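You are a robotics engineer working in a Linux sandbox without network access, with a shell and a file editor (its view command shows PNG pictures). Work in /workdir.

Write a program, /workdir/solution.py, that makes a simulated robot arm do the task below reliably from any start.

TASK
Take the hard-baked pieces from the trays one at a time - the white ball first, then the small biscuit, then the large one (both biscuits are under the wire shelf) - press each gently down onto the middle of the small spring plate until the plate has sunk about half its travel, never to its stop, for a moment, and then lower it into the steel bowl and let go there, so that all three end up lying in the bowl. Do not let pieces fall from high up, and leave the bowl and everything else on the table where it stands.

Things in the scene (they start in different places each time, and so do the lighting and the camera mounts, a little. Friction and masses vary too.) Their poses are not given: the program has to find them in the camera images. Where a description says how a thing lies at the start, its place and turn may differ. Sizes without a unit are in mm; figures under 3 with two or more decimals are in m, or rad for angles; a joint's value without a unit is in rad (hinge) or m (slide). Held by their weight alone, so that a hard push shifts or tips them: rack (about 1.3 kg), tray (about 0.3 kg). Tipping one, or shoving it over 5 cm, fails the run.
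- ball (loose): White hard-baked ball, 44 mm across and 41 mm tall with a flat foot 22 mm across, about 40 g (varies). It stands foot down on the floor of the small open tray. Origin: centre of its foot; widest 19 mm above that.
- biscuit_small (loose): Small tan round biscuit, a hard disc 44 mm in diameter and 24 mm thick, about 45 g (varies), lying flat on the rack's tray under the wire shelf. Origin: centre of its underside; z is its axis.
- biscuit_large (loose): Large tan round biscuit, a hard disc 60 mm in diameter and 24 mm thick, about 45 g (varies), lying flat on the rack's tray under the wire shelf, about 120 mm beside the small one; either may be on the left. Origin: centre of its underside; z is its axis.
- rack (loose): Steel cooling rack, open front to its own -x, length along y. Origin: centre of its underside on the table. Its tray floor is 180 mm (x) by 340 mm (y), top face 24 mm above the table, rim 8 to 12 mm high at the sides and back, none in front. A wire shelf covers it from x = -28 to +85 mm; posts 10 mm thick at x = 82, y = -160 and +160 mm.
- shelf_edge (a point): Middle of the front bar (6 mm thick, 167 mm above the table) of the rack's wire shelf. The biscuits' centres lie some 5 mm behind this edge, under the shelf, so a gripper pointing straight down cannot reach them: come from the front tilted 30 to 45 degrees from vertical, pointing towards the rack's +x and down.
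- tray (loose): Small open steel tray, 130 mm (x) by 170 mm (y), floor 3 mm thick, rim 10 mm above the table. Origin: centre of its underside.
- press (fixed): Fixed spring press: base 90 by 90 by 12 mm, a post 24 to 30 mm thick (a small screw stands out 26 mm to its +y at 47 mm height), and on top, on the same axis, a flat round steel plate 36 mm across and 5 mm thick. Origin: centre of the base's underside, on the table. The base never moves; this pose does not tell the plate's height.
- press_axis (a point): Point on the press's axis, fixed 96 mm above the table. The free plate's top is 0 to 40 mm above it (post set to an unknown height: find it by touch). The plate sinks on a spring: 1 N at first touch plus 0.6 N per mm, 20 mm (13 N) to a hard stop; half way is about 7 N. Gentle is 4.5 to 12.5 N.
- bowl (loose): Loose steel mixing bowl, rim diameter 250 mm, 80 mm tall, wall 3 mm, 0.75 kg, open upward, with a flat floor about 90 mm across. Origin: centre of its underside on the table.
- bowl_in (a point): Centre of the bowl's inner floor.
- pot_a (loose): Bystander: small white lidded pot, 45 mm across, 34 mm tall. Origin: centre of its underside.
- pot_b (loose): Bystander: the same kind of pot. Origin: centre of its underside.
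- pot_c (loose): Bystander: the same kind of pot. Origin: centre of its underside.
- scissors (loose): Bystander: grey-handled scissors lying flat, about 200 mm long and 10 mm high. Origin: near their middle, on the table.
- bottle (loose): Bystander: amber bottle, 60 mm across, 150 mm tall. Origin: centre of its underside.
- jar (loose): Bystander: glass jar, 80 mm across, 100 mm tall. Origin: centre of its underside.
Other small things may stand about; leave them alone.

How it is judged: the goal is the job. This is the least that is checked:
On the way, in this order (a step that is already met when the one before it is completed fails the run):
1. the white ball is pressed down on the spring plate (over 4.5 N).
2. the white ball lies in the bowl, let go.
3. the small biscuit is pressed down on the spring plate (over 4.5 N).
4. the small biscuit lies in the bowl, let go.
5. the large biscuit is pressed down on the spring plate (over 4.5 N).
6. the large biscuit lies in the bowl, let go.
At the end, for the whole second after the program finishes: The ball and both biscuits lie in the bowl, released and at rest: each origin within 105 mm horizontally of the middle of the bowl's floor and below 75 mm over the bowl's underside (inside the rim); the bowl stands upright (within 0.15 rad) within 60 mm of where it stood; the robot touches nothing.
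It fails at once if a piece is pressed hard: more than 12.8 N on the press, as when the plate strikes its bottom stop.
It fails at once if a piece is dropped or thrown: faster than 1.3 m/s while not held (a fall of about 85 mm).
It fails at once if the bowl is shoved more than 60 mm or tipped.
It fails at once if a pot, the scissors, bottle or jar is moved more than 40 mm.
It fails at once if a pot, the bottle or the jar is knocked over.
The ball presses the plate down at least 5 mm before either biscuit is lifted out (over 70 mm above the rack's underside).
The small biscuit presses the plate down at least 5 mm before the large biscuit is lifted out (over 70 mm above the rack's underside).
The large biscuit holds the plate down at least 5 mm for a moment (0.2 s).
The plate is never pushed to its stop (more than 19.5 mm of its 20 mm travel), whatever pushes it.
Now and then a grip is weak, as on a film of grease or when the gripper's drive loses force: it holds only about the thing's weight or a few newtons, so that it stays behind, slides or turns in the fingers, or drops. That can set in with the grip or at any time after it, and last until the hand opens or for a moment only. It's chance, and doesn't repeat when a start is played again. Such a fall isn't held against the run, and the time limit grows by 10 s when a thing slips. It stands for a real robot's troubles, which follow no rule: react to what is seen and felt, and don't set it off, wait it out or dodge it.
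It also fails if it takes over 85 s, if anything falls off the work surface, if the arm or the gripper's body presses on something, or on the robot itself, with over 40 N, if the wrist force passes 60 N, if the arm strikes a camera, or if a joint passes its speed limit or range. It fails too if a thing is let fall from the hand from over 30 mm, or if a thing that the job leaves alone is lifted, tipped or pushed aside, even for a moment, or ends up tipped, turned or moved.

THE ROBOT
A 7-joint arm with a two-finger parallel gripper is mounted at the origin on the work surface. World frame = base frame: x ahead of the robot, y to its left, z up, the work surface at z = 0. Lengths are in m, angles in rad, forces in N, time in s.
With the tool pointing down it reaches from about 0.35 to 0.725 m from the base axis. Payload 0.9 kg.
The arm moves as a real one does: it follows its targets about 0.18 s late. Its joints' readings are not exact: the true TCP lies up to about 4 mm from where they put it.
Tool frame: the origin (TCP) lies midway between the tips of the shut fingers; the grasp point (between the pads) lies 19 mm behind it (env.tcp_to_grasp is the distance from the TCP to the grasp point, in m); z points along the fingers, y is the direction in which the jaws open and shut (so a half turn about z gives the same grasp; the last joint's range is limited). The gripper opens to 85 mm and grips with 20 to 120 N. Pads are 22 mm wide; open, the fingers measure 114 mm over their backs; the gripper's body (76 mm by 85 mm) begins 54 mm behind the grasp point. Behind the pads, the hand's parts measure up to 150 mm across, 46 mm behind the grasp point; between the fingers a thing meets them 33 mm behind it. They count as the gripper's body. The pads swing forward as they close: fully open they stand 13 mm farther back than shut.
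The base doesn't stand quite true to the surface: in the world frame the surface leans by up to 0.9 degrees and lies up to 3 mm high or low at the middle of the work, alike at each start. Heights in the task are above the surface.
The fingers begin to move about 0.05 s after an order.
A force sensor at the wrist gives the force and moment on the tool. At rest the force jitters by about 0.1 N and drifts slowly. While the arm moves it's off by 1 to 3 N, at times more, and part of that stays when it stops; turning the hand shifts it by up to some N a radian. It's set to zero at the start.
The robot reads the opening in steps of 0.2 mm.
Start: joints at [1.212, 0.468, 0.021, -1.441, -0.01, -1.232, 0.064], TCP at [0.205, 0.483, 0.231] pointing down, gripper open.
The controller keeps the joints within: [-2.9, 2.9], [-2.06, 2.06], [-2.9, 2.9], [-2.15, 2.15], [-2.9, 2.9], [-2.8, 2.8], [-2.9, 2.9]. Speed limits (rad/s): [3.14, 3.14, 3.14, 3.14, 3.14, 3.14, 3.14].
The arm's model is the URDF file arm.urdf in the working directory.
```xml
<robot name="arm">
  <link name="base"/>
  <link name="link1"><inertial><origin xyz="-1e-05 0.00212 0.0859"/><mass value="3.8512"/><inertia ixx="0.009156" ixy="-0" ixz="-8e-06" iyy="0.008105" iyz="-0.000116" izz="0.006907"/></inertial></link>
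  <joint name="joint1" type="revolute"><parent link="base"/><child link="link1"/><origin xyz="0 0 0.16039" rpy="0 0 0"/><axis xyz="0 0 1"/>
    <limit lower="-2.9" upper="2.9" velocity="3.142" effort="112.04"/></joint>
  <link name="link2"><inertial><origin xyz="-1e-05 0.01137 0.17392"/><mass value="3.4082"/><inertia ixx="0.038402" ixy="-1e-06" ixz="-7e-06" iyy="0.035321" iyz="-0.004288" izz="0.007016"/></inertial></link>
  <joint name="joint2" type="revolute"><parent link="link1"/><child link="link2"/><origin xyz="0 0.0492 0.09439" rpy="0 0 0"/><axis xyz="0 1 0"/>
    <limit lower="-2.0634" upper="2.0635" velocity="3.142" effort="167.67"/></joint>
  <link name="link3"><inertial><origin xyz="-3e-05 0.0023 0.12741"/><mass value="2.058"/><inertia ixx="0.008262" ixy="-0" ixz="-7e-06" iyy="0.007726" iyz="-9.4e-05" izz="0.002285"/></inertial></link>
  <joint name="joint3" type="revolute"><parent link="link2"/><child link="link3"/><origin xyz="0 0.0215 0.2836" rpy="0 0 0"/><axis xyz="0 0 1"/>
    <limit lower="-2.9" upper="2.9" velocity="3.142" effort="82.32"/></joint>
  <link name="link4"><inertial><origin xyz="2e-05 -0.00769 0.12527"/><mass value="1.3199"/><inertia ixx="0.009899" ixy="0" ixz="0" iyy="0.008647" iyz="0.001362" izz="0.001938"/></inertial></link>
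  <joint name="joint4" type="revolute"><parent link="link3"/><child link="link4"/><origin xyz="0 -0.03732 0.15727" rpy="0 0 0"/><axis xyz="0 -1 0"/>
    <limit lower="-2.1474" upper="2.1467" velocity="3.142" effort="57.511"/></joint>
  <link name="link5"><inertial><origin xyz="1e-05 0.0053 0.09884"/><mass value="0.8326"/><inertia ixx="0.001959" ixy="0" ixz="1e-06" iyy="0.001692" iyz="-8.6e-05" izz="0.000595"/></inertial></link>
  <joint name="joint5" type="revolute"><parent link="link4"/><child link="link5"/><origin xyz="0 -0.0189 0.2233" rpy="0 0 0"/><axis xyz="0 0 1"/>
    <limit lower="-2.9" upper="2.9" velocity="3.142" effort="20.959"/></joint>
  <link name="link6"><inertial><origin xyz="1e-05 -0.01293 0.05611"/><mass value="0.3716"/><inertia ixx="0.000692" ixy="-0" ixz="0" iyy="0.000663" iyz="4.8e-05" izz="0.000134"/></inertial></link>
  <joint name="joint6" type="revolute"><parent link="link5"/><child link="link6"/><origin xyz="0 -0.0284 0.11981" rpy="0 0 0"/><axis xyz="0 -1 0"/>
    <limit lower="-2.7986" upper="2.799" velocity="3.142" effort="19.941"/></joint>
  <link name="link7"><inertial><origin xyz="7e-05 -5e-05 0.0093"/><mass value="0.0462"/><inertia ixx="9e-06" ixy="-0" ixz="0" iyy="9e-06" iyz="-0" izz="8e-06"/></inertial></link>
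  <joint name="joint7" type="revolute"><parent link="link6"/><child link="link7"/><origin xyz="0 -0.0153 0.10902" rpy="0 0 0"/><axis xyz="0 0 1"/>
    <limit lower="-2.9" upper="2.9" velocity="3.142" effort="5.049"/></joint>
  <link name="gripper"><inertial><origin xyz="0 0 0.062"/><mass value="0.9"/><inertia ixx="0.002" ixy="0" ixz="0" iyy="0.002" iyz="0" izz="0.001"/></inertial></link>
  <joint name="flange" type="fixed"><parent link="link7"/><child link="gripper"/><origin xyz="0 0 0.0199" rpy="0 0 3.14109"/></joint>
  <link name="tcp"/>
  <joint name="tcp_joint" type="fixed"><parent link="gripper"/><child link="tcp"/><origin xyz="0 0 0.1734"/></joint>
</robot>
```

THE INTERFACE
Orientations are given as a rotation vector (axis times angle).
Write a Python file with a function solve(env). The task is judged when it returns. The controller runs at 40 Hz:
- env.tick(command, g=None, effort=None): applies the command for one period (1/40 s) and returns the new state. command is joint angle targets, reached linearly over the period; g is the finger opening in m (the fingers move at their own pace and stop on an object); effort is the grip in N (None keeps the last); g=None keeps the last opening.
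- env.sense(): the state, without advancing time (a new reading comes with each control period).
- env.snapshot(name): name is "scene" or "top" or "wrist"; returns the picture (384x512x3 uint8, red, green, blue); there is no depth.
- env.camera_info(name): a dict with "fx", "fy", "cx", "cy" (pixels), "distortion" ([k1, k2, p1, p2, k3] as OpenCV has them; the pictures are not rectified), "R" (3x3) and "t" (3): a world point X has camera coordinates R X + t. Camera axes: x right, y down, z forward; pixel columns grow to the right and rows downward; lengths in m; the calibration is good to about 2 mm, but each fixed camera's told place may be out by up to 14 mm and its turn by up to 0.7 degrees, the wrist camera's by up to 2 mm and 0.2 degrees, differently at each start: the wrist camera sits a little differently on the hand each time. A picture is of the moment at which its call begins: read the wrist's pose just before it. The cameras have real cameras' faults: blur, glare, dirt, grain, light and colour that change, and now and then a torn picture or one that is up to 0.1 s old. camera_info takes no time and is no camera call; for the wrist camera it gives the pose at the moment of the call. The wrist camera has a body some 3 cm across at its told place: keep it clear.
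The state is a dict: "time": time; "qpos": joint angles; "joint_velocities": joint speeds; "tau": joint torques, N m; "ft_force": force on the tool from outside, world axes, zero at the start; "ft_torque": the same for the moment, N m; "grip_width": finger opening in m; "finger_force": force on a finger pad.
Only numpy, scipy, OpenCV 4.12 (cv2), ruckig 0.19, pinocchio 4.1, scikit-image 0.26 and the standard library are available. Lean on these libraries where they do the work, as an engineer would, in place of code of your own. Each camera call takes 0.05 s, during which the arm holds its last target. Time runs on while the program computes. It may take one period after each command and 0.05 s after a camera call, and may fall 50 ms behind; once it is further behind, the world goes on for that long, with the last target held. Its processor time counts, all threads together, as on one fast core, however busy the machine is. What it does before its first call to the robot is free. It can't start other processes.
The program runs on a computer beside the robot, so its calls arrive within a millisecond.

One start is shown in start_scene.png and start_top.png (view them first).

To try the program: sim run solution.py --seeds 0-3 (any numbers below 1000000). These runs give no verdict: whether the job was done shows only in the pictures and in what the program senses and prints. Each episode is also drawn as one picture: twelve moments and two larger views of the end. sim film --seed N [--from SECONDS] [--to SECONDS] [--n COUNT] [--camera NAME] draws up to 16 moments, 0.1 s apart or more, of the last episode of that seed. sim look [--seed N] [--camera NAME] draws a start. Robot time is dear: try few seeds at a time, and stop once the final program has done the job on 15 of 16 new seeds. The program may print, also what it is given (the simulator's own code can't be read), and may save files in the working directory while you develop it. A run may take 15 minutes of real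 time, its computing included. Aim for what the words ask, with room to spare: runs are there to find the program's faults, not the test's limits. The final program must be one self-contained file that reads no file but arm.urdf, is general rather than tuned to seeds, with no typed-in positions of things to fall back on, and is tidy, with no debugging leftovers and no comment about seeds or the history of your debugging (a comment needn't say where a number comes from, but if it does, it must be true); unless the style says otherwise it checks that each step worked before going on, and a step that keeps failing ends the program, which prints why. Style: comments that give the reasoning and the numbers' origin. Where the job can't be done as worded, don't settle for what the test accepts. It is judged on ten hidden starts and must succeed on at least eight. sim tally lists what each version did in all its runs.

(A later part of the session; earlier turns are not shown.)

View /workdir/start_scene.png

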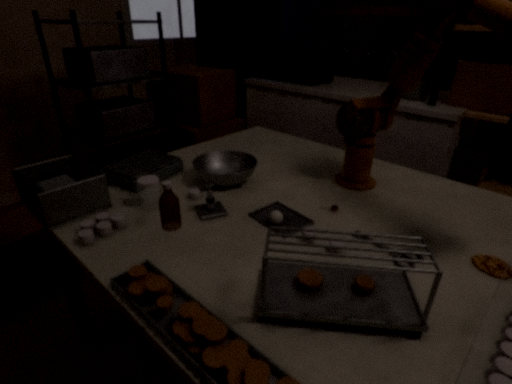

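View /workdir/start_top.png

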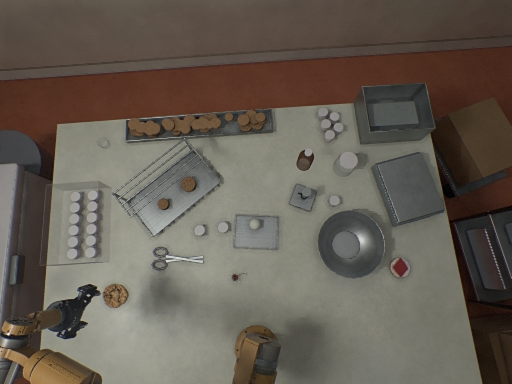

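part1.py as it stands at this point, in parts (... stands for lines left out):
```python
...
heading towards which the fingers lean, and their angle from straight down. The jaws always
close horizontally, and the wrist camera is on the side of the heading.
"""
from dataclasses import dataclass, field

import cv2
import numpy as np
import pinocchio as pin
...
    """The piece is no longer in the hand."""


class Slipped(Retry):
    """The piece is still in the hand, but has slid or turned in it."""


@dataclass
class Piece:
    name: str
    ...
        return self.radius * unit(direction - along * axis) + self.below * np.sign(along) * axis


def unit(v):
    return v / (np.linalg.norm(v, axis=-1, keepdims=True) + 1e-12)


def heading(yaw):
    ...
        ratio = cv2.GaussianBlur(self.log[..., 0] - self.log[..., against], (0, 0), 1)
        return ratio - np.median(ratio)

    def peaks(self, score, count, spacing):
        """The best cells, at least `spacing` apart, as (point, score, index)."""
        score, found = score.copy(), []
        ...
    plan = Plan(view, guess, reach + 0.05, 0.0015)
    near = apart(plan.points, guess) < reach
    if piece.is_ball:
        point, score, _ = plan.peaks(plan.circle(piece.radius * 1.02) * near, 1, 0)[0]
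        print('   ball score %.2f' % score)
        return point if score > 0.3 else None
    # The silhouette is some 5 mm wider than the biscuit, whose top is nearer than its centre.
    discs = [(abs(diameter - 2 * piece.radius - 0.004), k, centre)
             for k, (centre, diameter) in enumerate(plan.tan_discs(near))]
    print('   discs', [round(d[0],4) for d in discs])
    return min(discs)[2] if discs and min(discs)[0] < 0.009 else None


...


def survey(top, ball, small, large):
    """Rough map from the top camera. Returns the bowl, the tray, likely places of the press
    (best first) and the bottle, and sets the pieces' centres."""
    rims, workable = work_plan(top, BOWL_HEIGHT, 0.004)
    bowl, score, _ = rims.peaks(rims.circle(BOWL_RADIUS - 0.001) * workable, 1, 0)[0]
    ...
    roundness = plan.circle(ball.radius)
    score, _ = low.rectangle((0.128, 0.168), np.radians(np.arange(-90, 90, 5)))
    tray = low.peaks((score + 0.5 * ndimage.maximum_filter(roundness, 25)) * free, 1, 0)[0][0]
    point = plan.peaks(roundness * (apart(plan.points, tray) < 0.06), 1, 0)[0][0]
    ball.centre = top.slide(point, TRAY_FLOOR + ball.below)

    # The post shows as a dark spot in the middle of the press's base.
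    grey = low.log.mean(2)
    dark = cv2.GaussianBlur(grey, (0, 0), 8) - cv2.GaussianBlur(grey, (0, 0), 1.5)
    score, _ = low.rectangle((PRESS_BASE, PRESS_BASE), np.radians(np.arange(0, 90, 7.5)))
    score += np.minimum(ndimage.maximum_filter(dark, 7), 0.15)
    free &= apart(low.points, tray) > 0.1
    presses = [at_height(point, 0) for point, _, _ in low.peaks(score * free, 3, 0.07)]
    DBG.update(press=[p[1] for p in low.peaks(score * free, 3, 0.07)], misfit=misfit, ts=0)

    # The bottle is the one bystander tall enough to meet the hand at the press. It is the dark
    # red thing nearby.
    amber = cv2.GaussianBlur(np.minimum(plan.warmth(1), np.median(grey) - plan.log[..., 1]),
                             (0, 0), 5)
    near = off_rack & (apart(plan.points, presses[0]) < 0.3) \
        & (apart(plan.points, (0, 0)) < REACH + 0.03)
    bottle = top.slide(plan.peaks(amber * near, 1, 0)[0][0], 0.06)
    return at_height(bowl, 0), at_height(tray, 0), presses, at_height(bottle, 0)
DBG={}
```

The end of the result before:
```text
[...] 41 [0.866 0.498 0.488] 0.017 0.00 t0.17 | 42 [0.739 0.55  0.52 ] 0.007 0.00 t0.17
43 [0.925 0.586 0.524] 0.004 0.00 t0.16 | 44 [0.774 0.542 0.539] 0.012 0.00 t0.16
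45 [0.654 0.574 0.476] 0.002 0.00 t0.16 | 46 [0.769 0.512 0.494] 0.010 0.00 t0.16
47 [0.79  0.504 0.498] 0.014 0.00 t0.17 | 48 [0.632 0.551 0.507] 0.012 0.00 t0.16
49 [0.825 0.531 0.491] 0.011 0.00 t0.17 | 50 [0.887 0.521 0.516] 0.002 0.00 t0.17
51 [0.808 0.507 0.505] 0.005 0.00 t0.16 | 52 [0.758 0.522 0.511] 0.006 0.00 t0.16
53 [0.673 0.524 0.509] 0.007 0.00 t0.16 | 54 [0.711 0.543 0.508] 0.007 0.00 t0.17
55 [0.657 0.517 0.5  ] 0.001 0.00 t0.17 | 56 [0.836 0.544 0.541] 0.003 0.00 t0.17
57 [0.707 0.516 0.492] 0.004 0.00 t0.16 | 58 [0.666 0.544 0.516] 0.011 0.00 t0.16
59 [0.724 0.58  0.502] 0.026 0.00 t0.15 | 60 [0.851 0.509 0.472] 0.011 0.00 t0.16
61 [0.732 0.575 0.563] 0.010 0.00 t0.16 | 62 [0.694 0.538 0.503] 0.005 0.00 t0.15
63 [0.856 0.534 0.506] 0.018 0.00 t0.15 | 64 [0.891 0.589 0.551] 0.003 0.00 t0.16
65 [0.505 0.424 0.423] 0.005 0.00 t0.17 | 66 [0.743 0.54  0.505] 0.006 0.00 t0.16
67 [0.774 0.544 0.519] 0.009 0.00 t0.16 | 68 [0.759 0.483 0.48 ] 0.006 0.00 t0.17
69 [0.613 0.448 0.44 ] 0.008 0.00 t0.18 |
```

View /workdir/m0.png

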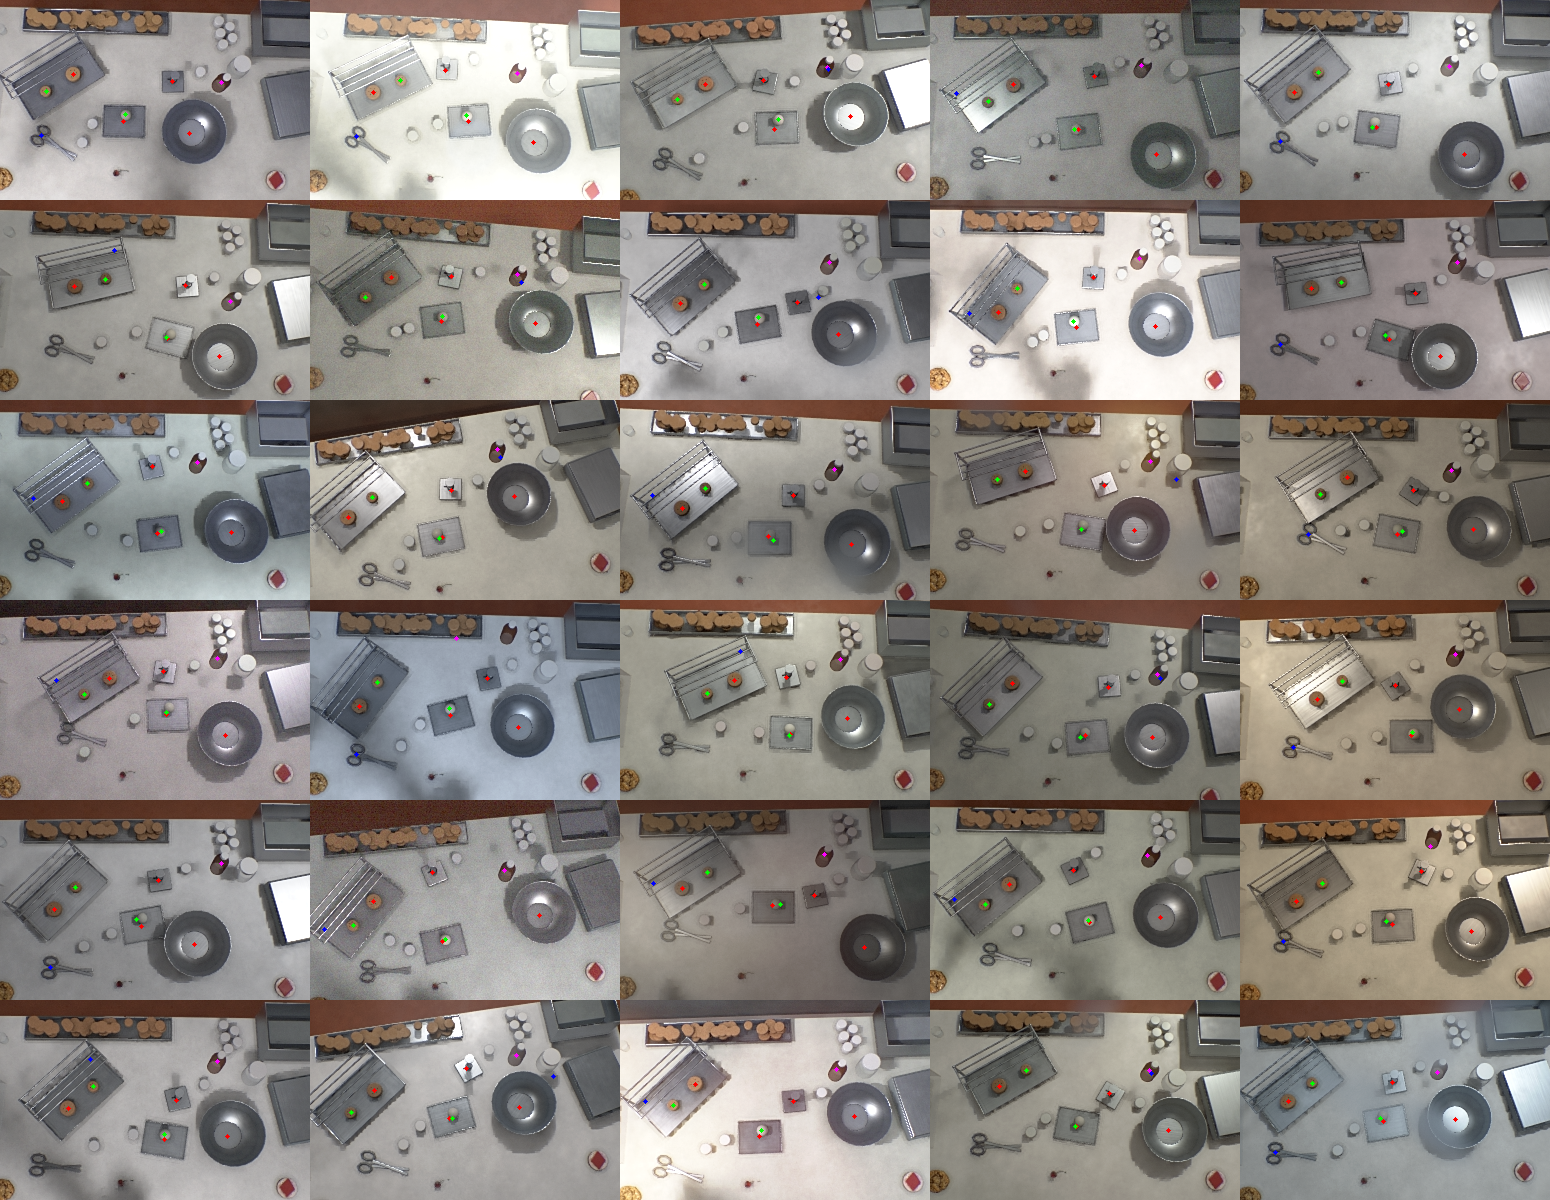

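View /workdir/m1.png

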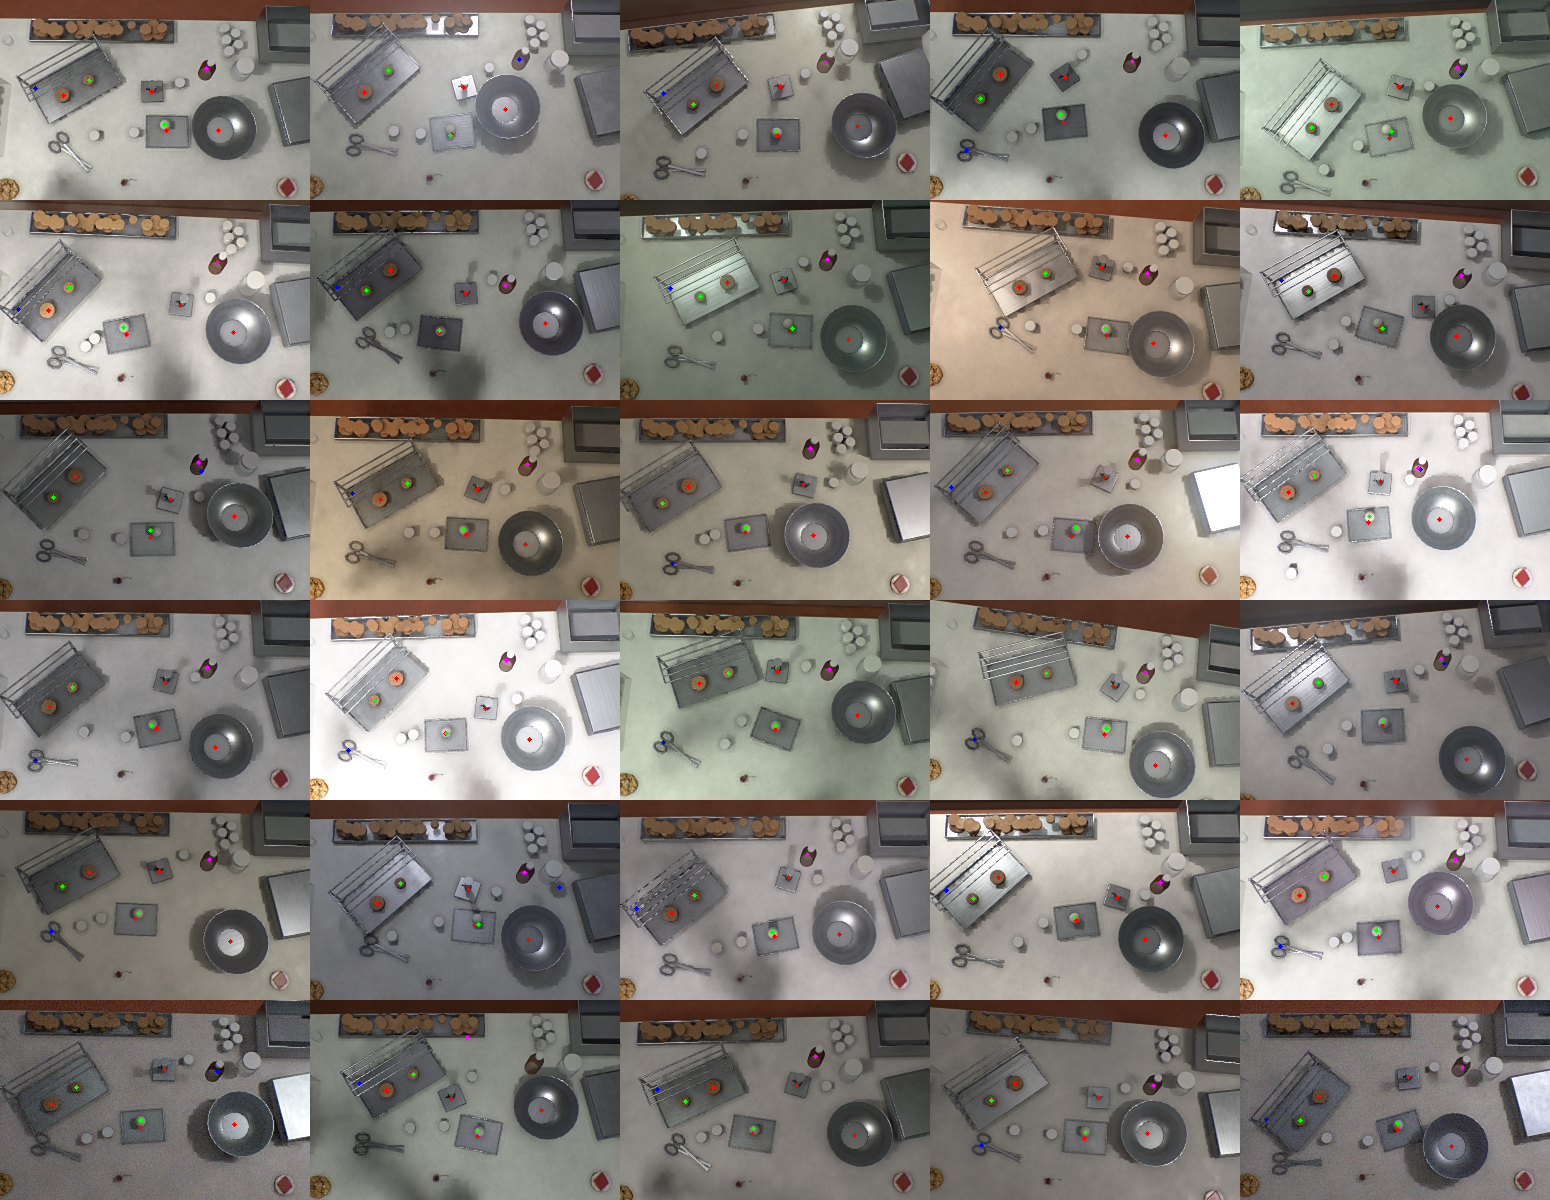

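```bash
cd /workdir; python - <<'E'
s=open('part1.py').read()
s=s.replace('''    point = plan.peaks(roundness * (apart(plan.points, tray) < 0.06), 1, 0)[0][0]
    ball.centre = top.slide(point, TRAY_FLOOR + ball.below)
''','''    ball.centre = at_height(tray, TRAY_FLOOR + ball.below)
''')
s=s.replace("    DBG.update(press=[p[1] for p in low.peaks(score * free, 3, 0.07)], misfit=misfit, ts=0)\n","").replace("DBG={}\n","")
s=s.replace('''    grey = low.log.mean(2)
    dark = cv2.GaussianBlur(grey, (0, 0), 8) - cv2.GaussianBlur(grey, (0, 0), 1.5)
''','''    grey = low.log.mean(2)
    dark = -low.spot(grey, 0.0045, 0.024)
''')
s=s.replace('''    amber = cv2.GaussianBlur(np.minimum(plan.warmth(1), np.median(grey) - plan.log[..., 1]),
                             (0, 0), 5)
''','''    amber = plan.spot(np.minimum(plan.warmth(1), np.median(grey) - plan.log[..., 1]), 0.015, 0.04)
''')
s=s.replace('''    def peaks(self''','''    def spot(self, field, inner, outer):
        """How much a field is higher close by than in the wider surroundings."""
        return cv2.GaussianBlur(field, (0, 0), inner / self.cell) \\
            - cv2.GaussianBlur(field, (0, 0), outer / self.cell)

    def peaks(self''')
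s=s.replace('''"""Rough map from the top camera. Returns the bowl, the tray, likely places of the press
    (best first) and the bottle, and sets the pieces' centres."""''','''"""Rough map from the top camera. Returns the bowl, likely places of the press (best first)
    and the bottle, and sets the pieces' centres."""''').replace("at_height(bowl, 0), at_height(tray, 0), presses","at_height(bowl, 0), presses")
s=s.replace('''        point, score, _ = plan.peaks(plan.circle(piece.radius * 1.02) * near, 1, 0)[0]
        print('   ball score %.2f' % score)
        return point if score > 0.3 else None
''','''        # The ball's shadow is as round as the ball, but dark.
        light = np.clip(plan.spot(plan.log[..., 0], 0.008, 0.024), -0.15, 0.1)
        point, score, _ = plan.peaks((plan.circle(piece.radius) + light) * near, 1, 0)[0]
        print('   ball score %.2f' % score) #DBG
        return point if score > 0.33 else None
''')
s=s.replace("    print('   discs', [round(d[0],4) for d in discs])\n","    print('   discs', [float(round(d[0],4)) for d in discs]) #DBG\n").replace("2 * piece.radius - 0.004)","2 * piece.radius - 0.003)").replace("some 5 mm wider","some 3 mm wider")
s=s.replace('''class Slipped(Retry):
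    """The piece is still in the hand, but has slid or turned in it."""


''','')
s=s.replace("from dataclasses import dataclass, field\n","from dataclasses import dataclass, field\nfrom itertools import product\n")
open('part1.py','w').write(s)
E
cat > part2.py <<'E'


# ------------------------------------------------------------------------- hand and obstacles

TRAVEL_HEIGHT = 0.205   # of the TCP: a held piece clears the shelf (170 mm) by over 20 mm
SHELF_TILT = np.radians(44)     # near the top of the allowed range, to keep the camera off the bar
WRIST_CAMERA = np.array([0.066, 0.014, -0.143])     # in the tool frame, from camera_info


def attitude(yaw, tilt):
    c, s, ct, st = np.cos(yaw), np.sin(yaw), np.cos(tilt), np.sin(tilt)
    return np.array([[c * ct, s, c * st], [s * ct, -c, s * st], [st, 0, -ct]])


def pad_setback(width):
    """How far the fingertips stand behind the TCP. The pads swing on an arc, taken as a cubic
    through the told 13 mm at 85 mm."""
    return 0.013 * (width / 0.085) ** 3


def hand_spheres(width):
    """The hand as spheres in the tool frame: rows of x, y, z, radius."""
    tip, spheres = -pad_setback(width), [[*WRIST_CAMERA, 0.021]]
    for x, y in product((-1, 1), (-1, 1)):
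        spheres += [[0.004 * x, (width / 2 + 0.007) * y, tip - back, 0.007]
                    for back in (0.006, 0.018, 0.030)]
        spheres.append([0.024 * x, 0.028 * y, -0.087, 0.014])       # the body's front corners
    for y in (-1, 1):
        spheres.append([0, (width / 2 + 0.012) * y, tip - 0.043, 0.014])
        spheres.append([0, (width / 4 + 0.036) * y, -0.068, 0.018])     # knuckles
    spheres += [[0, 0, -back, 0.042] for back in (0.115, 0.145, 0.175)]
    spheres += [[0, 0, -back, 0.050] for back in (0.22, 0.26, 0.30)]    # wrist (size estimated)
    return np.array(spheres)


def grip_offset(piece, tilt):
    """The piece's centre in the tool frame, when it is gripped with this tilt.

    The fingertips' lowest corner (11 mm off their middle) stays 6 mm above a biscuit's underside
    and 9 mm above the ball's, so that only the piece touches the plate. A tilted hand reaches a
    little past the centre, so that the pads cover the widest line."""
    depth = piece.depth(piece.axis) - (0.009 if piece.is_ball else 0.006)
    tip = np.array([0.006 * np.sin(tilt), 0, 0.011 * np.sin(tilt) - depth])
    return -attitude(0, tilt).T @ tip - pad_setback(2 * piece.radius) * UP


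def hand_pose(centre, offset, yaw, tilt):
    """The pose that brings the point `offset` of the tool frame to `centre`."""
    return np.r_[centre - attitude(yaw, tilt) @ offset, yaw, tilt]


def raised(pose, by):
    return pose + [0, 0, by, 0, 0]


def stand_off(grasp):
    """Where the approach to a grasp starts and its retreat ends. A tilted hand backs out far
    enough to take the large biscuit from under the shelf, and straightens as it does so, which
    keeps the wrist from coming too near the shoulder for the elbow's range."""
    share = grasp[4] / SHELF_TILT
    shift = (0.07 - 0.02 * share) * UP - 0.07 * share * heading(grasp[3])
    return grasp + np.r_[shift, 0, -grasp[4] / 2]


def viewpoint(target, yaw, tilt, ahead=0.0, aside=0.0):
    """Pose at travel height with the target `ahead` of the wrist camera, and the camera `aside`
    to the left of it."""
    eye = target - ahead * heading(yaw) + aside * heading(yaw + np.pi / 2)
    pose = hand_pose(eye, WRIST_CAMERA, yaw, tilt)
    pose[2] = TRAVEL_HEIGHT
    return pose


def bowl_inside(radius):
    """Height of the bowl's inside at a radius. The wall is taken as a cone from the floor's edge
    to the rim; the real one is rounded and so leaves more room."""
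    return np.interp(radius, [BOWL_FLOOR_RADIUS, BOWL_RADIUS - 0.003], [BOWL_FLOOR, BOWL_HEIGHT])


class Table:
    """Where the large things stand (centres of their undersides), and the room they leave."""

    # Centre and half size in the rack's frame: floor, side rims, back rim, shelf, posts.
    RACK_BOXES = 1e-3 * np.array([
        [0, 0, 12, 90, 170, 12], [0, 168, 18, 90, 3, 18], [0, -168, 18, 90, 3, 18],
        [88, 0, 18, 3, 170, 18], [27, 0, 167, 58, 170, 3],
        [82, 160, 85, 5, 5, 85], [82, -160, 85, 5, 5, 85]])

    def __init__(self, bowl, press, bottle, pieces):
        self.bowl, self.press, self.bottle, self.pieces = bowl, press, bottle, pieces
        self.plate = None       # height of the free plate's top, once it has been felt
        # The biscuits lie side by side along the rack, 23 mm in front of its middle, and its
        # open front faces the robot.
        a, b = pieces[1].centre, pieces[2].centre
        inward = unit(np.cross(a - b, UP))
        inward *= np.sign(inward @ a)
        self.rack, self.rack_yaw = at_height((a + b) / 2 + 0.023 * inward, 0), bearing(inward)

    def in_rack_frame(self, points):
        return (points - self.rack) @ np.array(
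            [heading(self.rack_yaw), heading(self.rack_yaw + np.pi / 2), UP]).T

    def on_rack(self, point):
        return bool(np.all(np.abs(self.in_rack_frame(point)[:2]) < [0.09, 0.17]))

    def in_bowl(self, point):
        return apart(point, self.bowl) < 0.1 and point[2] - self.bowl[2] < 0.07

    def resting_height(self, point, piece):
        """Height of the piece's centre if it lay at this place."""
        if self.on_rack(point):
            return self.rack[2] + RACK_FLOOR + piece.below
        if apart(point, self.bowl) < BOWL_RADIUS - piece.radius:
            return self.bowl[2] + 0.008 + piece.below
        return self.press[2] + piece.below

    def room(self, poses, width, holding):
        """For each pose, the least distance from the hand to anything but the piece `holding`."""
        spheres = hand_spheres(width)
        points = np.array([p[:3] + spheres[:, :3] @ attitude(*p[3:]).T for p in poses])

        def outside(excess):
            return np.linalg.norm(np.maximum(excess, 0), axis=-1) + np.minimum(excess.max(-1), 0)

        local = self.in_rack_frame(points)
        gaps = [outside(np.abs(local - box[:3]) - box[3:]) for box in self.RACK_BOXES]
        plate = self.press[2] + PLATE_HIGHEST if self.plate is None else self.plate
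        cylinders = [(self.press, 0.018, plate), (self.press, 0.027, self.press[2] + 0.053),
                     (self.press, 0.05, self.press[2] + PRESS_BASE_TOP), (self.bottle, 0.035, 0.15)]
        cylinders += [(p.centre, p.radius, p.centre[2] + p.depth(-p.axis))
                      for p in self.pieces if p is not holding]
        gaps += [outside(np.stack([apart(points, centre) - radius, points[..., 2] - top], -1))
                 for centre, radius, top in cylinders]
        # The bowl's wall lies between the cone and a bulging line outside it.
        section = np.stack([apart(points, self.bowl), points[..., 2] - self.bowl[2]], -1)
        edge, bulge, rim = np.array([[BOWL_FLOOR_RADIUS, 0], [0.105, 0.03],
                                     [BOWL_RADIUS, BOWL_HEIGHT]])
        for a, b in ((edge, rim), (edge, bulge), (bulge, rim)):
            along = np.clip((section - a) @ (b - a) / np.sum((b - a) ** 2), 0, 1)
            gaps.append(np.linalg.norm(section - a - along[..., None] * (b - a), axis=-1))
        # The fingertips pass close to what the piece lies on by design; give them that much.
        allowance = np.where(spheres[:, 3] < 0.01, 0.008, 0)
        return (np.min(gaps, 0) - spheres[:, 3] + allowance).min(1)


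# ----------------------------------------------------------------------------------------- arm

class Arm:
    """Smooth moves of the hand, watched by the force sensor and the finger opening."""

    LIMITS = np.array([2.9, 2.06, 2.9, 2.15, 2.9, 2.8, 2.9]) - 0.03
    TOP_SPEED = 2.0         # rad/s; the limit is 3.14
    BUMP = 15.0             # N; free moves at full speed showed up to about 6 N of false force
    GRIP = 50.0             # N; at a friction of 0.2 this still carries the 13 N of the plate
    # The spare joint is spent on keeping the elbow up and, less so, the forearm untwisted.
    POSTURE = 0.08 * np.array([0, 0, 1, 0, 0.25, 0, 0])

    def __init__(self, env):
        self.env = env
        self.model = pin.buildModelFromUrdf("arm.urdf")
        self.data = self.model.createData()
        self.tcp = self.model.getFrameId("tcp")
        self.state = env.sense()
        self.q = np.array(self.state["qpos"])
        position, rotation = self.measured()
        self.pose = np.r_[position, bearing(rotation[:, 0]), 0.0]   # it starts pointing down
        self.opening = 0.085
        self.held_width = None      # the opening while a piece is held
        self.lost_at = None         # where the hand was when the fingers fell shut

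    def measured(self):
        pin.framesForwardKinematics(self.model, self.data, np.asarray(self.state["qpos"]))
        frame = self.data.oMf[self.tcp]
        return frame.translation.copy(), frame.rotation.copy()

    def force(self):
        return np.asarray(self.state["ft_force"])

    def track(self, q, pose):
        """Joints near q for the pose, and the error left. Small steps with all seven joints pass
        smoothly through the straight wrist, which a tilted hand has to cross."""
        rotation, bias = attitude(*pose[3:]), -self.POSTURE * q
        for _ in range(3):
            J = pin.computeFrameJacobian(self.model, self.data, q, self.tcp,
                                         pin.LOCAL_WORLD_ALIGNED)
            frame = self.data.oMf[self.tcp]
            error = np.concatenate([pose[:3] - frame.translation,
                                    pin.log3(rotation @ frame.rotation.T)])
            q = q + bias + J.T @ np.linalg.solve(J @ J.T + 1e-5 * np.eye(6), error - J @ bias)
            bias = np.zeros(7)
        return q, np.linalg.norm(error)

    def plan(self, waypoints, step=DT):
        """Poses and joints for each period, or None if the arm cannot do it. Each leg is a
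        minimum-jerk move (1.6 m/s^2 at most), and legs overlap so that the hand does not stop."""
        legs = np.diff(np.vstack([self.pose, *waypoints]), axis=0)
        legs = legs[np.abs(legs).max(1) > 1e-6]
        times = np.maximum(0.25, np.maximum(1.9 * np.sqrt(np.linalg.norm(legs[:, :3], axis=1)),
                                            0.95 * np.sqrt(np.abs(legs[:, 3:]).max(1))))
        starts = np.r_[0, np.cumsum(times[:-1] - 0.5 * np.minimum(times[:-1], times[1:]))]
        t = np.arange(1, np.ceil((starts[-1] + times.sum() * 0 + times[-1:].sum()) / step) + 1) * step
        s = np.clip((t[:, None] - starts[:len(times)]) / times, 0, 1)
        poses = self.pose + (s ** 3 * (10 - 15 * s + 6 * s * s)) @ legs
        joints = [self.q]
        for pose in poses:
            q, error = self.track(joints[-1], pose)
            # An elbow that is nearly straight (joint 4 near zero) would snap through.
            if error > 2e-3 or np.any(np.abs(q) > self.LIMITS) or q[3] > -0.25:
                return None
            joints.append(q)
        speed = np.abs(np.diff(joints, axis=0)).max(initial=0) / DT
        if step <= DT and speed > self.TOP_SPEED:
            return self.plan(waypoints, 0.95 * step * self.TOP_SPEED / speed)
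        return list(zip(poses, joints[1:]))

    def over(self, pose):
        """Waypoints to a pose: straight up to travel height, across, and straight down."""
        here, there = self.pose.copy(), pose.copy()
        here[2], there[2] = max(here[2], TRAVEL_HEIGHT), max(there[2], TRAVEL_HEIGHT)
        return [here, there, pose]

    def first_feasible(self, options, route, what):
        """The first option whose route the arm can follow from here."""
        for option in options:
            if self.plan(route(option), 3 * DT) is not None:
                return option
        raise Retry(f"no way to {what} within the arm's range and clear of other things")

    def tick(self, pose=None, q=None):
        if pose is not None:
            self.pose, self.q = pose, self.track(self.q, pose)[0] if q is None else q
        self.state = self.env.tick(self.q, self.opening, self.GRIP)
        if self.held_width and self.state["grip_width"] < self.held_width - 0.008:
            self.held_width, self.lost_at = None, self.measured()[0]

    def check_held(self):
        if self.lost_at is not None:
            raise Dropped("it left the fingers")

    def move(self, waypoints, bump=BUMP):
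        path = self.plan(waypoints)
        if path is None:
            raise Retry("a move is beyond the arm's range")
        rest, pushes = self.force(), 0
        path += [(self.pose, self.q) if not path else path[-1]] * 6     # the arm is 0.18 s late
        for k, (pose, q) in enumerate(path):
            # If the piece is lost on the way out, finish rising: that way is known to be clear.
            if pose[2] <= self.pose[2]:
                self.check_held()
            self.tick(pose, q)
            pushes = pushes + 1 if np.linalg.norm(self.force() - rest) > bump else 0
            if pushes == 2:
                for earlier in path[max(k - 14, 0):k][::-1][1::2]:
                    self.tick(*earlier)
                self.settle()
                raise Retry("the hand met something")
        self.check_held()

    def settle(self):
        """Wait until the TCP moves less than 6 mm/s."""
        for _ in range(24):
            before = self.measured()[0]
            self.tick()
            self.tick()
            if np.linalg.norm(self.measured()[0] - before) < 0.006 * 2 * DT:
                break
        self.check_held()

    def resting_force(self):
        """The sensor's zero shifts with every move, so it is taken anew just before each touch."""
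        self.settle()
        readings = []
        for _ in range(4):
            self.tick()
            readings.append(self.force()[2])
        return np.mean(readings)

    def look(self, camera="wrist"):
        """The median of three pictures at rest, which removes a torn one and much of the grain."""
        self.settle()
        info = self.env.camera_info(camera)
        a, b, c = (self.env.snapshot(camera) for _ in range(3))
        return View(np.maximum(np.minimum(a, b), np.minimum(np.maximum(a, b), c)), info)

    def close(self, width):
        """Grip, and check that something of this width is between the fingers."""
        self.opening, widths = 0.0, []
        while len(widths) < 8 or (widths[-4] - widths[-1] > 0.0003 and len(widths) < 60):
            self.tick()
            widths.append(self.state["grip_width"])
        print('   closed', widths[-1], self.state['finger_force'], self.force()) #DBG
        if abs(widths[-1] - width) > 0.006:
            self.open(width + 0.02)
            raise Retry(f"the fingers closed to {widths[-1] * 1e3:.0f} mm")
        self.held_width = widths[-1]

    def open(self, width):
        self.opening, self.held_width, self.lost_at = min(width, 0.085), None, None
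        for _ in range(40):
            self.tick()
            if self.state["grip_width"] > self.opening - 0.002:
                break

    def lower_to_touch(self, depth):
        """Go down slowly, by `depth` at most. Returns whether something was felt."""
        zero, end, felt = self.resting_force(), self.pose[2] - depth, 0
        for _ in range(int(depth / (0.018 * DT)) + 8):
            self.tick(raised(self.pose, max(-0.018 * DT, end - self.pose[2])))
            self.check_held()
            felt = felt + 1 if self.force()[2] - zero > 1.5 else 0
            if felt == 2 or self.force()[2] - zero > 3:
                # The target is ahead of the arm: take it back to where the hand is.
                self.tick(raised(self.pose, self.measured()[0][2] + 0.0005 - self.pose[2]))
                return True
        return False

    def load_spring(self, zero, force, lowest):
        """Move up or down until the plate pushes back with `force`. Returns the force reached and
        the TCP height at which the plate would be just free.

        The target is always the height at which the told spring would give that force, judged
        from the present height and force, so the arm's lag causes no overshoot. The hand goes no
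        lower than `lowest`, nor more than 14 mm past the first touch, so that a piece that slides
        in the fingers is not pushed out of them."""
        recent, steady = [], 0
        while steady < 6:
            self.check_held()
            recent = recent[-2:] + [(self.force()[2] - zero, self.measured()[0][2])]
            push, height = np.median(recent, 0)
            free = height + (push - PRELOAD) / SPRING
            if push > 2.5 and len(recent) == 3:
                lowest = max(lowest, free - 0.014)
            target = max(height - (force - push) / SPRING, lowest)
            step = np.clip(0.4 * (target - self.pose[2]), -0.025 * DT, 0.04 * DT)
            steady = steady + 1 if abs(push - force) < 0.7 or height < lowest + 0.0015 else 0
            self.tick(raised(self.pose, step))
        return push, free


# ----------------------------------------------------------------------------------------- job

class Job:
    TRIES = 4

    def __init__(self, env):
        self.arm = Arm(env)
        self.home = self.arm.pose.copy()    # out of the top camera's way
        self.pieces = [Piece("ball", 0.022, 0.019, is_ball=True),
                       Piece("small biscuit", 0.022, 0.012), Piece("large biscuit", 0.030, 0.012)]
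        self.bowl_measured = False
        # Of the piece in the hand: its centre in the tool frame, the same as the wrist camera saw
        # it, and the hand's tilt at which it lies as it did when picked up.
        self.offset = self.seen_offset = self.level = None

    def say(self, text):
        print(f"{self.arm.state['time']:5.1f} s  {text}")

    def run(self):
        self.map_table()
        for piece in self.pieces:
            self.deliver(piece)
        self.say("all three pieces were pressed and lie in the bowl")

    def deliver(self, piece):
        for _ in range(self.TRIES):
            try:
                if self.arm.held_width is None:
                    view = self.find(piece)
                    if piece.pressed and self.table.in_bowl(piece.centre):
                        return self.say(f"the {piece.name} lies in the bowl")
                    self.pick(piece, view)
                if not piece.pressed:
                    self.press(piece)
                self.lay_in_bowl(piece)
                return self.say(f"the {piece.name} lies in the bowl")
            except Retry as trouble:
                self.say(f"{piece.name}: {trouble}")
                if self.arm.lost_at is not None:
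                    piece.centre = self.arm.lost_at
                    piece.centre[2] = self.table.resting_height(piece.centre, piece)
                    piece.axis = UP.copy()
                    self.arm.open(2 * piece.radius + 0.02)
        raise Failure(f"the {piece.name} failed {self.TRIES} times")

    # -- finding things

    def look_at(self, target, options):
        """Picture from the first viewpoint in `options` (see viewpoint) that can be reached."""
        arm = self.arm
        poses = [viewpoint(target, *option) for option in options]
        arm.move(arm.over(arm.first_feasible(poses, arm.over, "look")))
        return arm.look()

    def map_table(self):
        self.first_top = self.arm.look("top")
        bowl, presses, bottle = survey(self.first_top, *self.pieces)
        for rough in presses:
            # From straight above, an error in the table's height does not shift the result.
            view = self.look_at(rough, [(bearing(rough), tilt) for tilt in (0.2, 0.4, 0.0)])
            plan = Plan(view, rough + PRESS_BASE_TOP * UP, 0.12, 0.002)
            scores, yaws = plan.rectangle((PRESS_BASE, PRESS_BASE), np.radians(np.arange(0, 90, 5)))
            point, score, index = plan.peaks(scores, 1, 0)[0]
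            fit, share = fit_outline([view], press_outline, [*point[:2], 0, yaws[index]],
                                     [0.01, 0.01, 0.01, 0.1])
            print('   press', rough, fit, score, share) #DBG
            if score > 0.45 and share > 0.6:
                break
        else:
            raise Failure("the wrist camera shows no press at any likely place")
        press = view.slide(fit[:3], 0)
        # Most of the top camera's error is a shift common to the whole table.
        self.top_error = press - rough
        for piece in self.pieces:
            piece.centre += self.top_error
        self.first_places = [piece.centre.copy() for piece in self.pieces]
        self.table = Table(bowl + self.top_error, press, bottle + self.top_error, self.pieces)

    def measure(self, piece, views, start):
        """Fit the piece's outline. The size is left free, because blur makes outlines a pixel or
        so smaller; with two views the height then comes from their parallax alone."""
        height_spread = 0.015 if len(views) > 1 else 0.001
        fit, share = fit_outline(views, piece_outline(piece), [*start, *piece.axis, 1],
                                 [0.01, 0.01, height_spread, 1e-3, 1e-3, 1e-3, 0.1],
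                                 tan=not piece.is_ball)
        print('   fit', piece.name, fit[[0,1,2,6]], round(share,2)) #DBG
        return fit[:3] if share > 0.55 else None

    def sight(self, piece, view, guess, reach):
        """Look for the piece near the guess in one view, and note where it is."""
        point = spot_piece(view, piece, guess, reach)
        centre = None if point is None else self.measure(piece, [view], point)
        if centre is not None:
            piece.centre = centre
        return centre is not None

    def find(self, piece):
        """Find the piece where it is thought to be, or else wherever the table has changed.
        Returns a view from one side, which serves as half of a stereo pair."""
        for guess in self.places_to_look(piece):
            yaw = bearing(guess)
            side = 0.12 * np.sign((self.arm.pose[:3] - guess) @ heading(yaw + np.pi / 2))
            options = [(yaw, tilt, ahead, side)
                       for tilt, ahead in ((0.0, -0.04), (0.3, 0.0), (0.4, 0.1), (0.0, -0.15))]
            if self.table.on_rack(guess):       # from in front of the shelf's wires
                options = [(self.table.rack_yaw, tilt, 0.11, side) for tilt in (0.3, 0.2)] + options
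            view = self.look_at(guess, options)
            if self.sight(piece, view, guess, 0.055):
                if piece is self.pieces[1] and apart(guess, self.first_places[1]) < 1e-6:
                    self.table.rack += at_height(piece.centre - guess, 0)
                return view
        raise Retry("it is nowhere to be seen")

    def places_to_look(self, piece):
        yield piece.centre.copy()

    # -- picking up

    def pick(self, piece, first_view):
        arm, table = self.arm, self.table
        width = min(2 * piece.radius + 0.024, 0.085)
        arm.opening = width
        options = []
        for turn, tilt in product(np.radians(np.arange(-96, 97, 8)), SHELF_TILT * np.array([0, 0.5, 0.9, 1])):
            grasp = hand_pose(piece.centre, grip_offset(piece, tilt), bearing(piece.centre) + turn, tilt)
            back = stand_off(grasp)
            room = table.room([grasp, (grasp + back) / 2, back, raised(back, 0.05), raised(back, 0.1)],
                              width, piece)
            if room.min() > 0.003:
                merit = np.minimum(room, 0.025).sum() - 0.004 * abs(turn) - 0.01 * tilt
                options.append((merit, grasp, room))
        options.sort(key=lambda option: -option[0])
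        _, grasp, room = arm.first_feasible(
            options, lambda o: arm.over(stand_off(o[1])) + [o[1] + np.r_[-0.005 * heading(o[1][3]), 0, 0]], "grasp it")
        print('   grasp', grasp, room, 'rack yaw', table.rack_yaw) #DBG
        arm.move(arm.over(stand_off(grasp)))

        view = arm.look()
        point = spot_piece(view, piece, piece.centre, 0.025)
        centre = None if point is None else self.measure(piece, [first_view, view], point)
        if centre is None:
            raise Retry("the two views of it do not agree")
        piece.centre, self.level = centre, grasp[4]
        grasp = hand_pose(centre, grip_offset(piece, self.level), *grasp[3:])
        try:
            arm.move([raised(grasp, 0.004), grasp], bump=8)
            self.grip(piece)
        finally:
            arm.move([raised(arm.pose, 0.008), stand_off(grasp), *arm.over(stand_off(grasp))[1:2]])
        self.say(f"picked up the {piece.name}")

    def grip(self, piece):
        self.arm.settle()
        self.arm.close(2 * piece.radius)
        self.offset = self.seen_offset = grip_offset(piece, self.level)
        self.held_axis = attitude(*self.arm.pose[3:]).T @ piece.axis
        self.seen_offset = self.see_in_hand(piece)

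    def see_in_hand(self, piece):
        """The piece's centre in the tool frame, as the wrist camera sees it."""
        view = self.arm.look()
        position, rotation = self.arm.measured()
        expected = position + rotation @ self.seen_offset
        axis = rotation @ self.held_axis
        best = None
        for start in (expected, spot_piece(view, piece, expected, 0.03)):
            if start is not None:
                fit, share = fit_outline([view], piece_outline(piece), [*start, *axis, 0.98],
                                         [0.01, 0.01, 0.01, 1e-3, 1e-3, 1e-3, 1e-3],
                                         tan=not piece.is_ball, windows=(8, 6, 4, 3, 2, 2))
                print('   hand', rotation.T @ (fit[:3] - position), self.offset, round(share,2)) #DBG
                if best is None or share > best[0] + 0.05:
                    best = share, rotation.T @ (fit[:3] - position)
        return best[1]

    def slide_in_hand(self, piece):
        """How far the piece has moved in the fingers since the last look; keeps track of it."""
        seen = self.see_in_hand(piece)
        shift = (seen - self.seen_offset) * [1, 0, 1]       # the jaws keep it centred in y
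        if np.linalg.norm(shift) < 0.004:
            return 0.0
        self.offset, self.seen_offset = self.offset + shift, seen
        self.say(f"the {piece.name} has slid {np.linalg.norm(shift) * 1e3:.0f} mm in the fingers")
        return np.linalg.norm(shift)

    # -- pressing

    def on_plate(self, piece, height, yaw):
        """Pose that holds the piece level with its underside at this height on the press's axis."""
        centre = at_height(self.table.press, height + piece.depth(piece.axis))
        return hand_pose(centre, self.offset, yaw, self.level)

    def press(self, piece):
        arm, table = self.arm, self.table
        # Until the plate has been felt, allow 8 mm for the table's and the arm's height errors.
        highest = PLATE_HIGHEST + 0.008 if table.plate is None else table.plate + 0.006
        lowest = PLATE_LOWEST - 0.012 if table.plate is None else table.plate - 0.007
        turns = np.radians(np.arange(-90, 91, 10))
        yaws = bearing(table.press) + turns
        room = table.room([self.on_plate(piece, lowest - HALF_TRAVEL, yaw) for yaw in yaws],
                          2 * piece.radius, piece)
        print('   press room', room) #DBG
        yaw = arm.first_feasible(
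            yaws[np.argsort(0.004 * np.abs(turns - 0.3 * self.level) - np.minimum(room, 0.03))],
            lambda yaw: arm.over(self.on_plate(piece, highest, yaw))
            + [self.on_plate(piece, lowest - 0.02, yaw)], "hold it level on the plate")
        arm.move(arm.over(self.on_plate(piece, highest + 0.004, yaw)))
        if self.slide_in_hand(piece):
            arm.move([self.on_plate(piece, highest + 0.004, yaw)])

        for _ in range(3):
            zero = arm.resting_force()
            floor = self.on_plate(piece, lowest - HALF_TRAVEL, yaw)[2]
            force, free = arm.load_spring(zero, PRESS_FORCE, floor)
            # Looking takes 0.2 s, which with the steady time above makes the moment's hold.
            slid = self.slide_in_hand(piece)
            held = arm.force()[2] - zero
            piece.pressed = not slid and min(force, held) > PRESS_FORCE - 1.5
            if piece.pressed:
                table.plate = free - self.on_plate(piece, 0, yaw)[2]
                return self.say(f"pressed the {piece.name} with {held:.1f} N; "
                                f"the plate stands at {table.plate * 1e3:.0f} mm")
            raise Failure("slip at the press")
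        raise Retry("it does not press the plate")

    # -- laying down

    def measure_bowl(self):
        table = self.table
        view = self.look_at(table.bowl, [(bearing(table.bowl), tilt, 0.0) for tilt in (0.0, 0.2)])
        plan = Plan(view, table.bowl + BOWL_HEIGHT * UP, 0.18, 0.003)
        scores = plan.circle(BOWL_RADIUS - 0.001) * (apart(plan.points, table.bowl) < 0.045)
        point, score, _ = plan.peaks(scores, 1, 0)[0]
        fit, share = fit_outline([view], bowl_outline, at_height(point, table.bowl[2]), [0.01] * 3)
        print('   bowl', table.bowl, fit, score, share) #DBG
        if share < 0.35:
            raise Retry("the wrist camera does not show the bowl's rim")
        table.bowl[:2], self.bowl_measured = fit[:2], True

    def release_options(self, piece):
        """Poses at which the piece would just touch the bowl, best first.

        Three pieces only fit side by side if they ring the floor's middle, some 27 mm from it,
        each close to the one before. A biscuit cannot be held level there, as the hand would
        meet the rim: the hand straightens, and the biscuit touches down with its far edge."""
        table = self.table
        outward = bearing(table.bowl)
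        radius, angle = np.array(list(product(np.arange(0.019, 0.06, 0.004),
                                              np.radians(np.arange(-180, 180, 10))))).T
        spots = table.bowl + radius[:, None] * heading(outward + angle)
        gaps = [apart(spots, other.centre) - other.radius - piece.radius
                for other in self.pieces if other is not piece and table.in_bowl(other.centre)]
        if gaps:
            gap = np.min(gaps, 0)
            merits = -0.5 * gap + 4 * np.minimum(gap - 0.004, 0)
        else:
            merits = -0.01 * np.abs(angle - 0.5)    # far side: the biscuits come from the near one
        merits -= np.abs(radius - 0.027)
        best = np.argsort(-merits)[:16]
        spots, merits = spots[best], merits[best]

        options = []
        tilts = sorted({max(self.level - dip, 0.0) for dip in np.radians([12, 22, 32])})
        for turn, tilt in product(np.radians(np.arange(-75, 121, 15)), tilts):
            yaw = outward + turn
            axis = attitude(yaw, tilt) @ self.held_axis
            underside = piece.extent(unit(0.4 * heading(np.arange(12) * np.pi / 6) - axis), axis)
            if piece.is_ball:
                underside = -piece.below * UP[None]
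            heights = np.max(bowl_inside(apart(spots[:, None] + underside, table.bowl))
                             - underside[:, 2], 1)
            poses = [hand_pose(spot + height * UP, self.offset, yaw, tilt)
                     for spot, height in zip(spots, heights)]
            room = table.room(poses, 2 * piece.radius + 0.012, piece)
            merit = merits + 2 * np.minimum(room, 0.014) - 0.5 * heights - 0.002 * abs(turn)
            k = np.argmax(merit)
            if room[k] > 0.002:
                options.append((merit[k], poses[k], room[k]))
        print('   rel', [(np.round(o[0],4), o[1][3:], np.round(o[2],4)) for o in sorted(options, key=lambda option: -option[0])[:2]]) #DBG
        return [option[1] for option in sorted(options, key=lambda option: -option[0])]

    def lay_in_bowl(self, piece):
        arm, table = self.arm, self.table
        if not self.bowl_measured:
            self.measure_bowl()
        release = arm.first_feasible(self.release_options(piece),
                                     lambda pose: arm.over(raised(pose, -0.01)), "lower it into the bowl")
        arm.move(arm.over(raised(release, 0.008)))
        touched = arm.lower_to_touch(0.026)
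        print('   release', release, touched, arm.pose[2] - release[2]) #DBG
        position, rotation = arm.measured()
        piece.centre = position + rotation @ self.offset
        piece.centre[2] = table.bowl[2] + BOWL_FLOOR + piece.below
        arm.open(2 * piece.radius + 0.012)
        arm.move([raised(arm.pose, 0.11)])
        view = arm.look()
        if not self.sight(piece, view, piece.centre, 0.06):
            raise Retry("it is not seen in the bowl")
        for other in self.pieces:
            if other is not piece and table.in_bowl(other.centre):
                self.sight(other, view, other.centre, 0.04)


def solve(env):
    np.set_printoptions(precision=4, suppress=True, linewidth=200) #DBG
    try:
        Job(env).run()
    except (Failure, Retry) as reason:
        print(f"Stopped: {reason}")
E
python - <<'E'
s=open('/workdir/part1.py').read()
s=s.replace('''

def unit(v):''','''
    def depth(self, axis):
        """From the centre down to the lowest point."""
        return self.below if self.is_ball else -self.extent(-UP, axis)[2]


def unit(v):''')
open('/workdir/solution.py','w').write(s+open('/workdir/part2.py').read())
E
cat > dev.py <<'E'
import sys; sys.path.insert(0,'/workdir')
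import numpy as np, pickle, traceback, solution
class Rec:
    def __init__(s,e): s.e=e; s.log=[]; s.shots=[]; s.tcp_to_grasp=e.tcp_to_grasp
    def sense(s): return s.e.sense()
    def tick(s,q,g=None,effort=None):
        r=s.e.tick(q,g,effort); s.log.append((q,g,r)); return r
    def camera_info(s,n):
        i=s.e.camera_info(n); s.shots.append([n,i,s.log[-1][2],[]]); return i
    def snapshot(s,n):
        im=s.e.snapshot(n); s.shots[-1][3].append(im); return im
def solve(env,R=Rec):
    r=R(env)
    try: solution.solve(r)
    except Exception: print(traceback.format_exc())
    finally:
        name='data/r%05d.pkl'%(int(abs(r.shots[0][1]['t'].sum())*1e8)%100000); print(name)
        pickle.dump(dict(log=r.log,shots=r.shots),open(name,'wb'))
E
sim run dev.py --seeds 20
```

```text
seed 20: stopped at 85.00 s: out of time (85.0 s, 0.19 s of it while the program computed)
  peaks (forces smoothed over 0.04 s; joint_speed as a share of its limit): {'wrist_N': 25.06, 'joint_speed': 0.6}
  printed:
       press [ 0.707 -0.087  0.   ] [ 0.6969 -0.0703 -0.0115  0.2481] 0.7230327129364014 1.0
       ball score 0.51
       fit ball [ 0.431  -0.1063  0.022   0.9698] 1.0
       grasp [ 0.431  -0.1063  0.0102 -0.2419  0.    ] [0.0911 0.096  0.1106 0.1362 0.1655] rack yaw 0.6591828120846976
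       ball score 0.44
       fit ball [ 0.432  -0.1041  0.0271  0.9695] 1.0
       closed 0.041302 47.98841347452253 [ 1.0545  1.4374 25.066 ]
       ball score 0.47
       hand [ 0.0007 -0.0002 -0.0114] [ 0.      0.     -0.0118] 0.98
       hand [ 0.0007  0.0008 -0.0114] [ 0.      0.     -0.0118] 1.0
      7.7 s  ball: the hand met something
       press room [0.002 0.002 0.002 0.002 0.002 0.002 0.002 0.002 0.002 0.002 0.002 0.002 0.002 0.002 0.002 0.002 0.002 0.002 0.002]
       ball score 0.58
       hand [-0.0005 -0.0008 -0.0083] [ 0.      0.     -0.0118] 1.0
       hand [-0.025  -0.0053 -0.0069] [ 0.      0.     -0.0118] 0.9
       ball score 0.57
       hand [ 0.0019  0.0003 -0.0121] [ 0.      0.     -0.0118] 0.88
       hand [-0.0252 -0.0054 -0.007 ] [ 0.      0.     -0.0118] 0.88
     12.2 s  pressed the ball with 6.3 N; the plate stands at 127 mm
       bowl [ 0.4242 -0.3918  0.    ] [ 0.4304 -0.3901 -0.0045] 0.4350564777851105 0.5833333333333334
       rel [(np.float64(0.0154), array([-0.2126,  0.    ]), np.float64(0.0138)), (np.float64(0.0122), array([-0.4744,  0.    ]), np.float64(0.0126))]
       release [ 0.4568 -0.3958  0.0102 -0.2126  0.    ] True 0.006557102943153323
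       ball score 0.55
       fit ball [ 0.4548 -0.3936  0.022   0.9983] 1.0
     17.8 s  the ball lies in the bowl
       discs [0.0017]
       fit small biscuit [0.6205 0.1846 0.036  0.9516] 1.0
       grasp [0.6257 0.1861 0.0363 0.2891 0.7679] [0.0196 0.0246 0.0381 0.0403 0.0494] rack yaw 0.6591828120846976
       discs [0.0004]
       fit small biscuit [0.6215 0.1825 0.0419 0.9326] 1.0
       closed 0.038793 49.53751811688562 [-0.5436 -1.22    6.5866]
       discs [0.0016]
       hand [-0.0077 -0.0011  0.0053] [-0.0041  0.     -0.0035] 1.0
       hand [-0.0078 -0.0012  0.0056] [-0.0041  0.     -0.0035] 1.0
     24.9 s  picked up the small biscuit
       press room [0.0121 0.0121 0.0121 0.0121 0.0121 0.0121 0.0121 0.0121 0.0121 0.0121 0.0121 0.0121 0.0121 0.0121 0.0121 0.0121 0.0121 0.0121 0.0121]
       discs [0.0004]
       hand [-0.0083 -0.0011  0.0061] [-0.0041  0.     -0.0035] 0.98
       hand [-0.0083 -0.0011  0.0061] [-0.0041  0.     -0.0035] 0.98
    data/r03002.pkl
seed 20 drawn, picture: /workdir/pics/film_7_20.png
1 run
```

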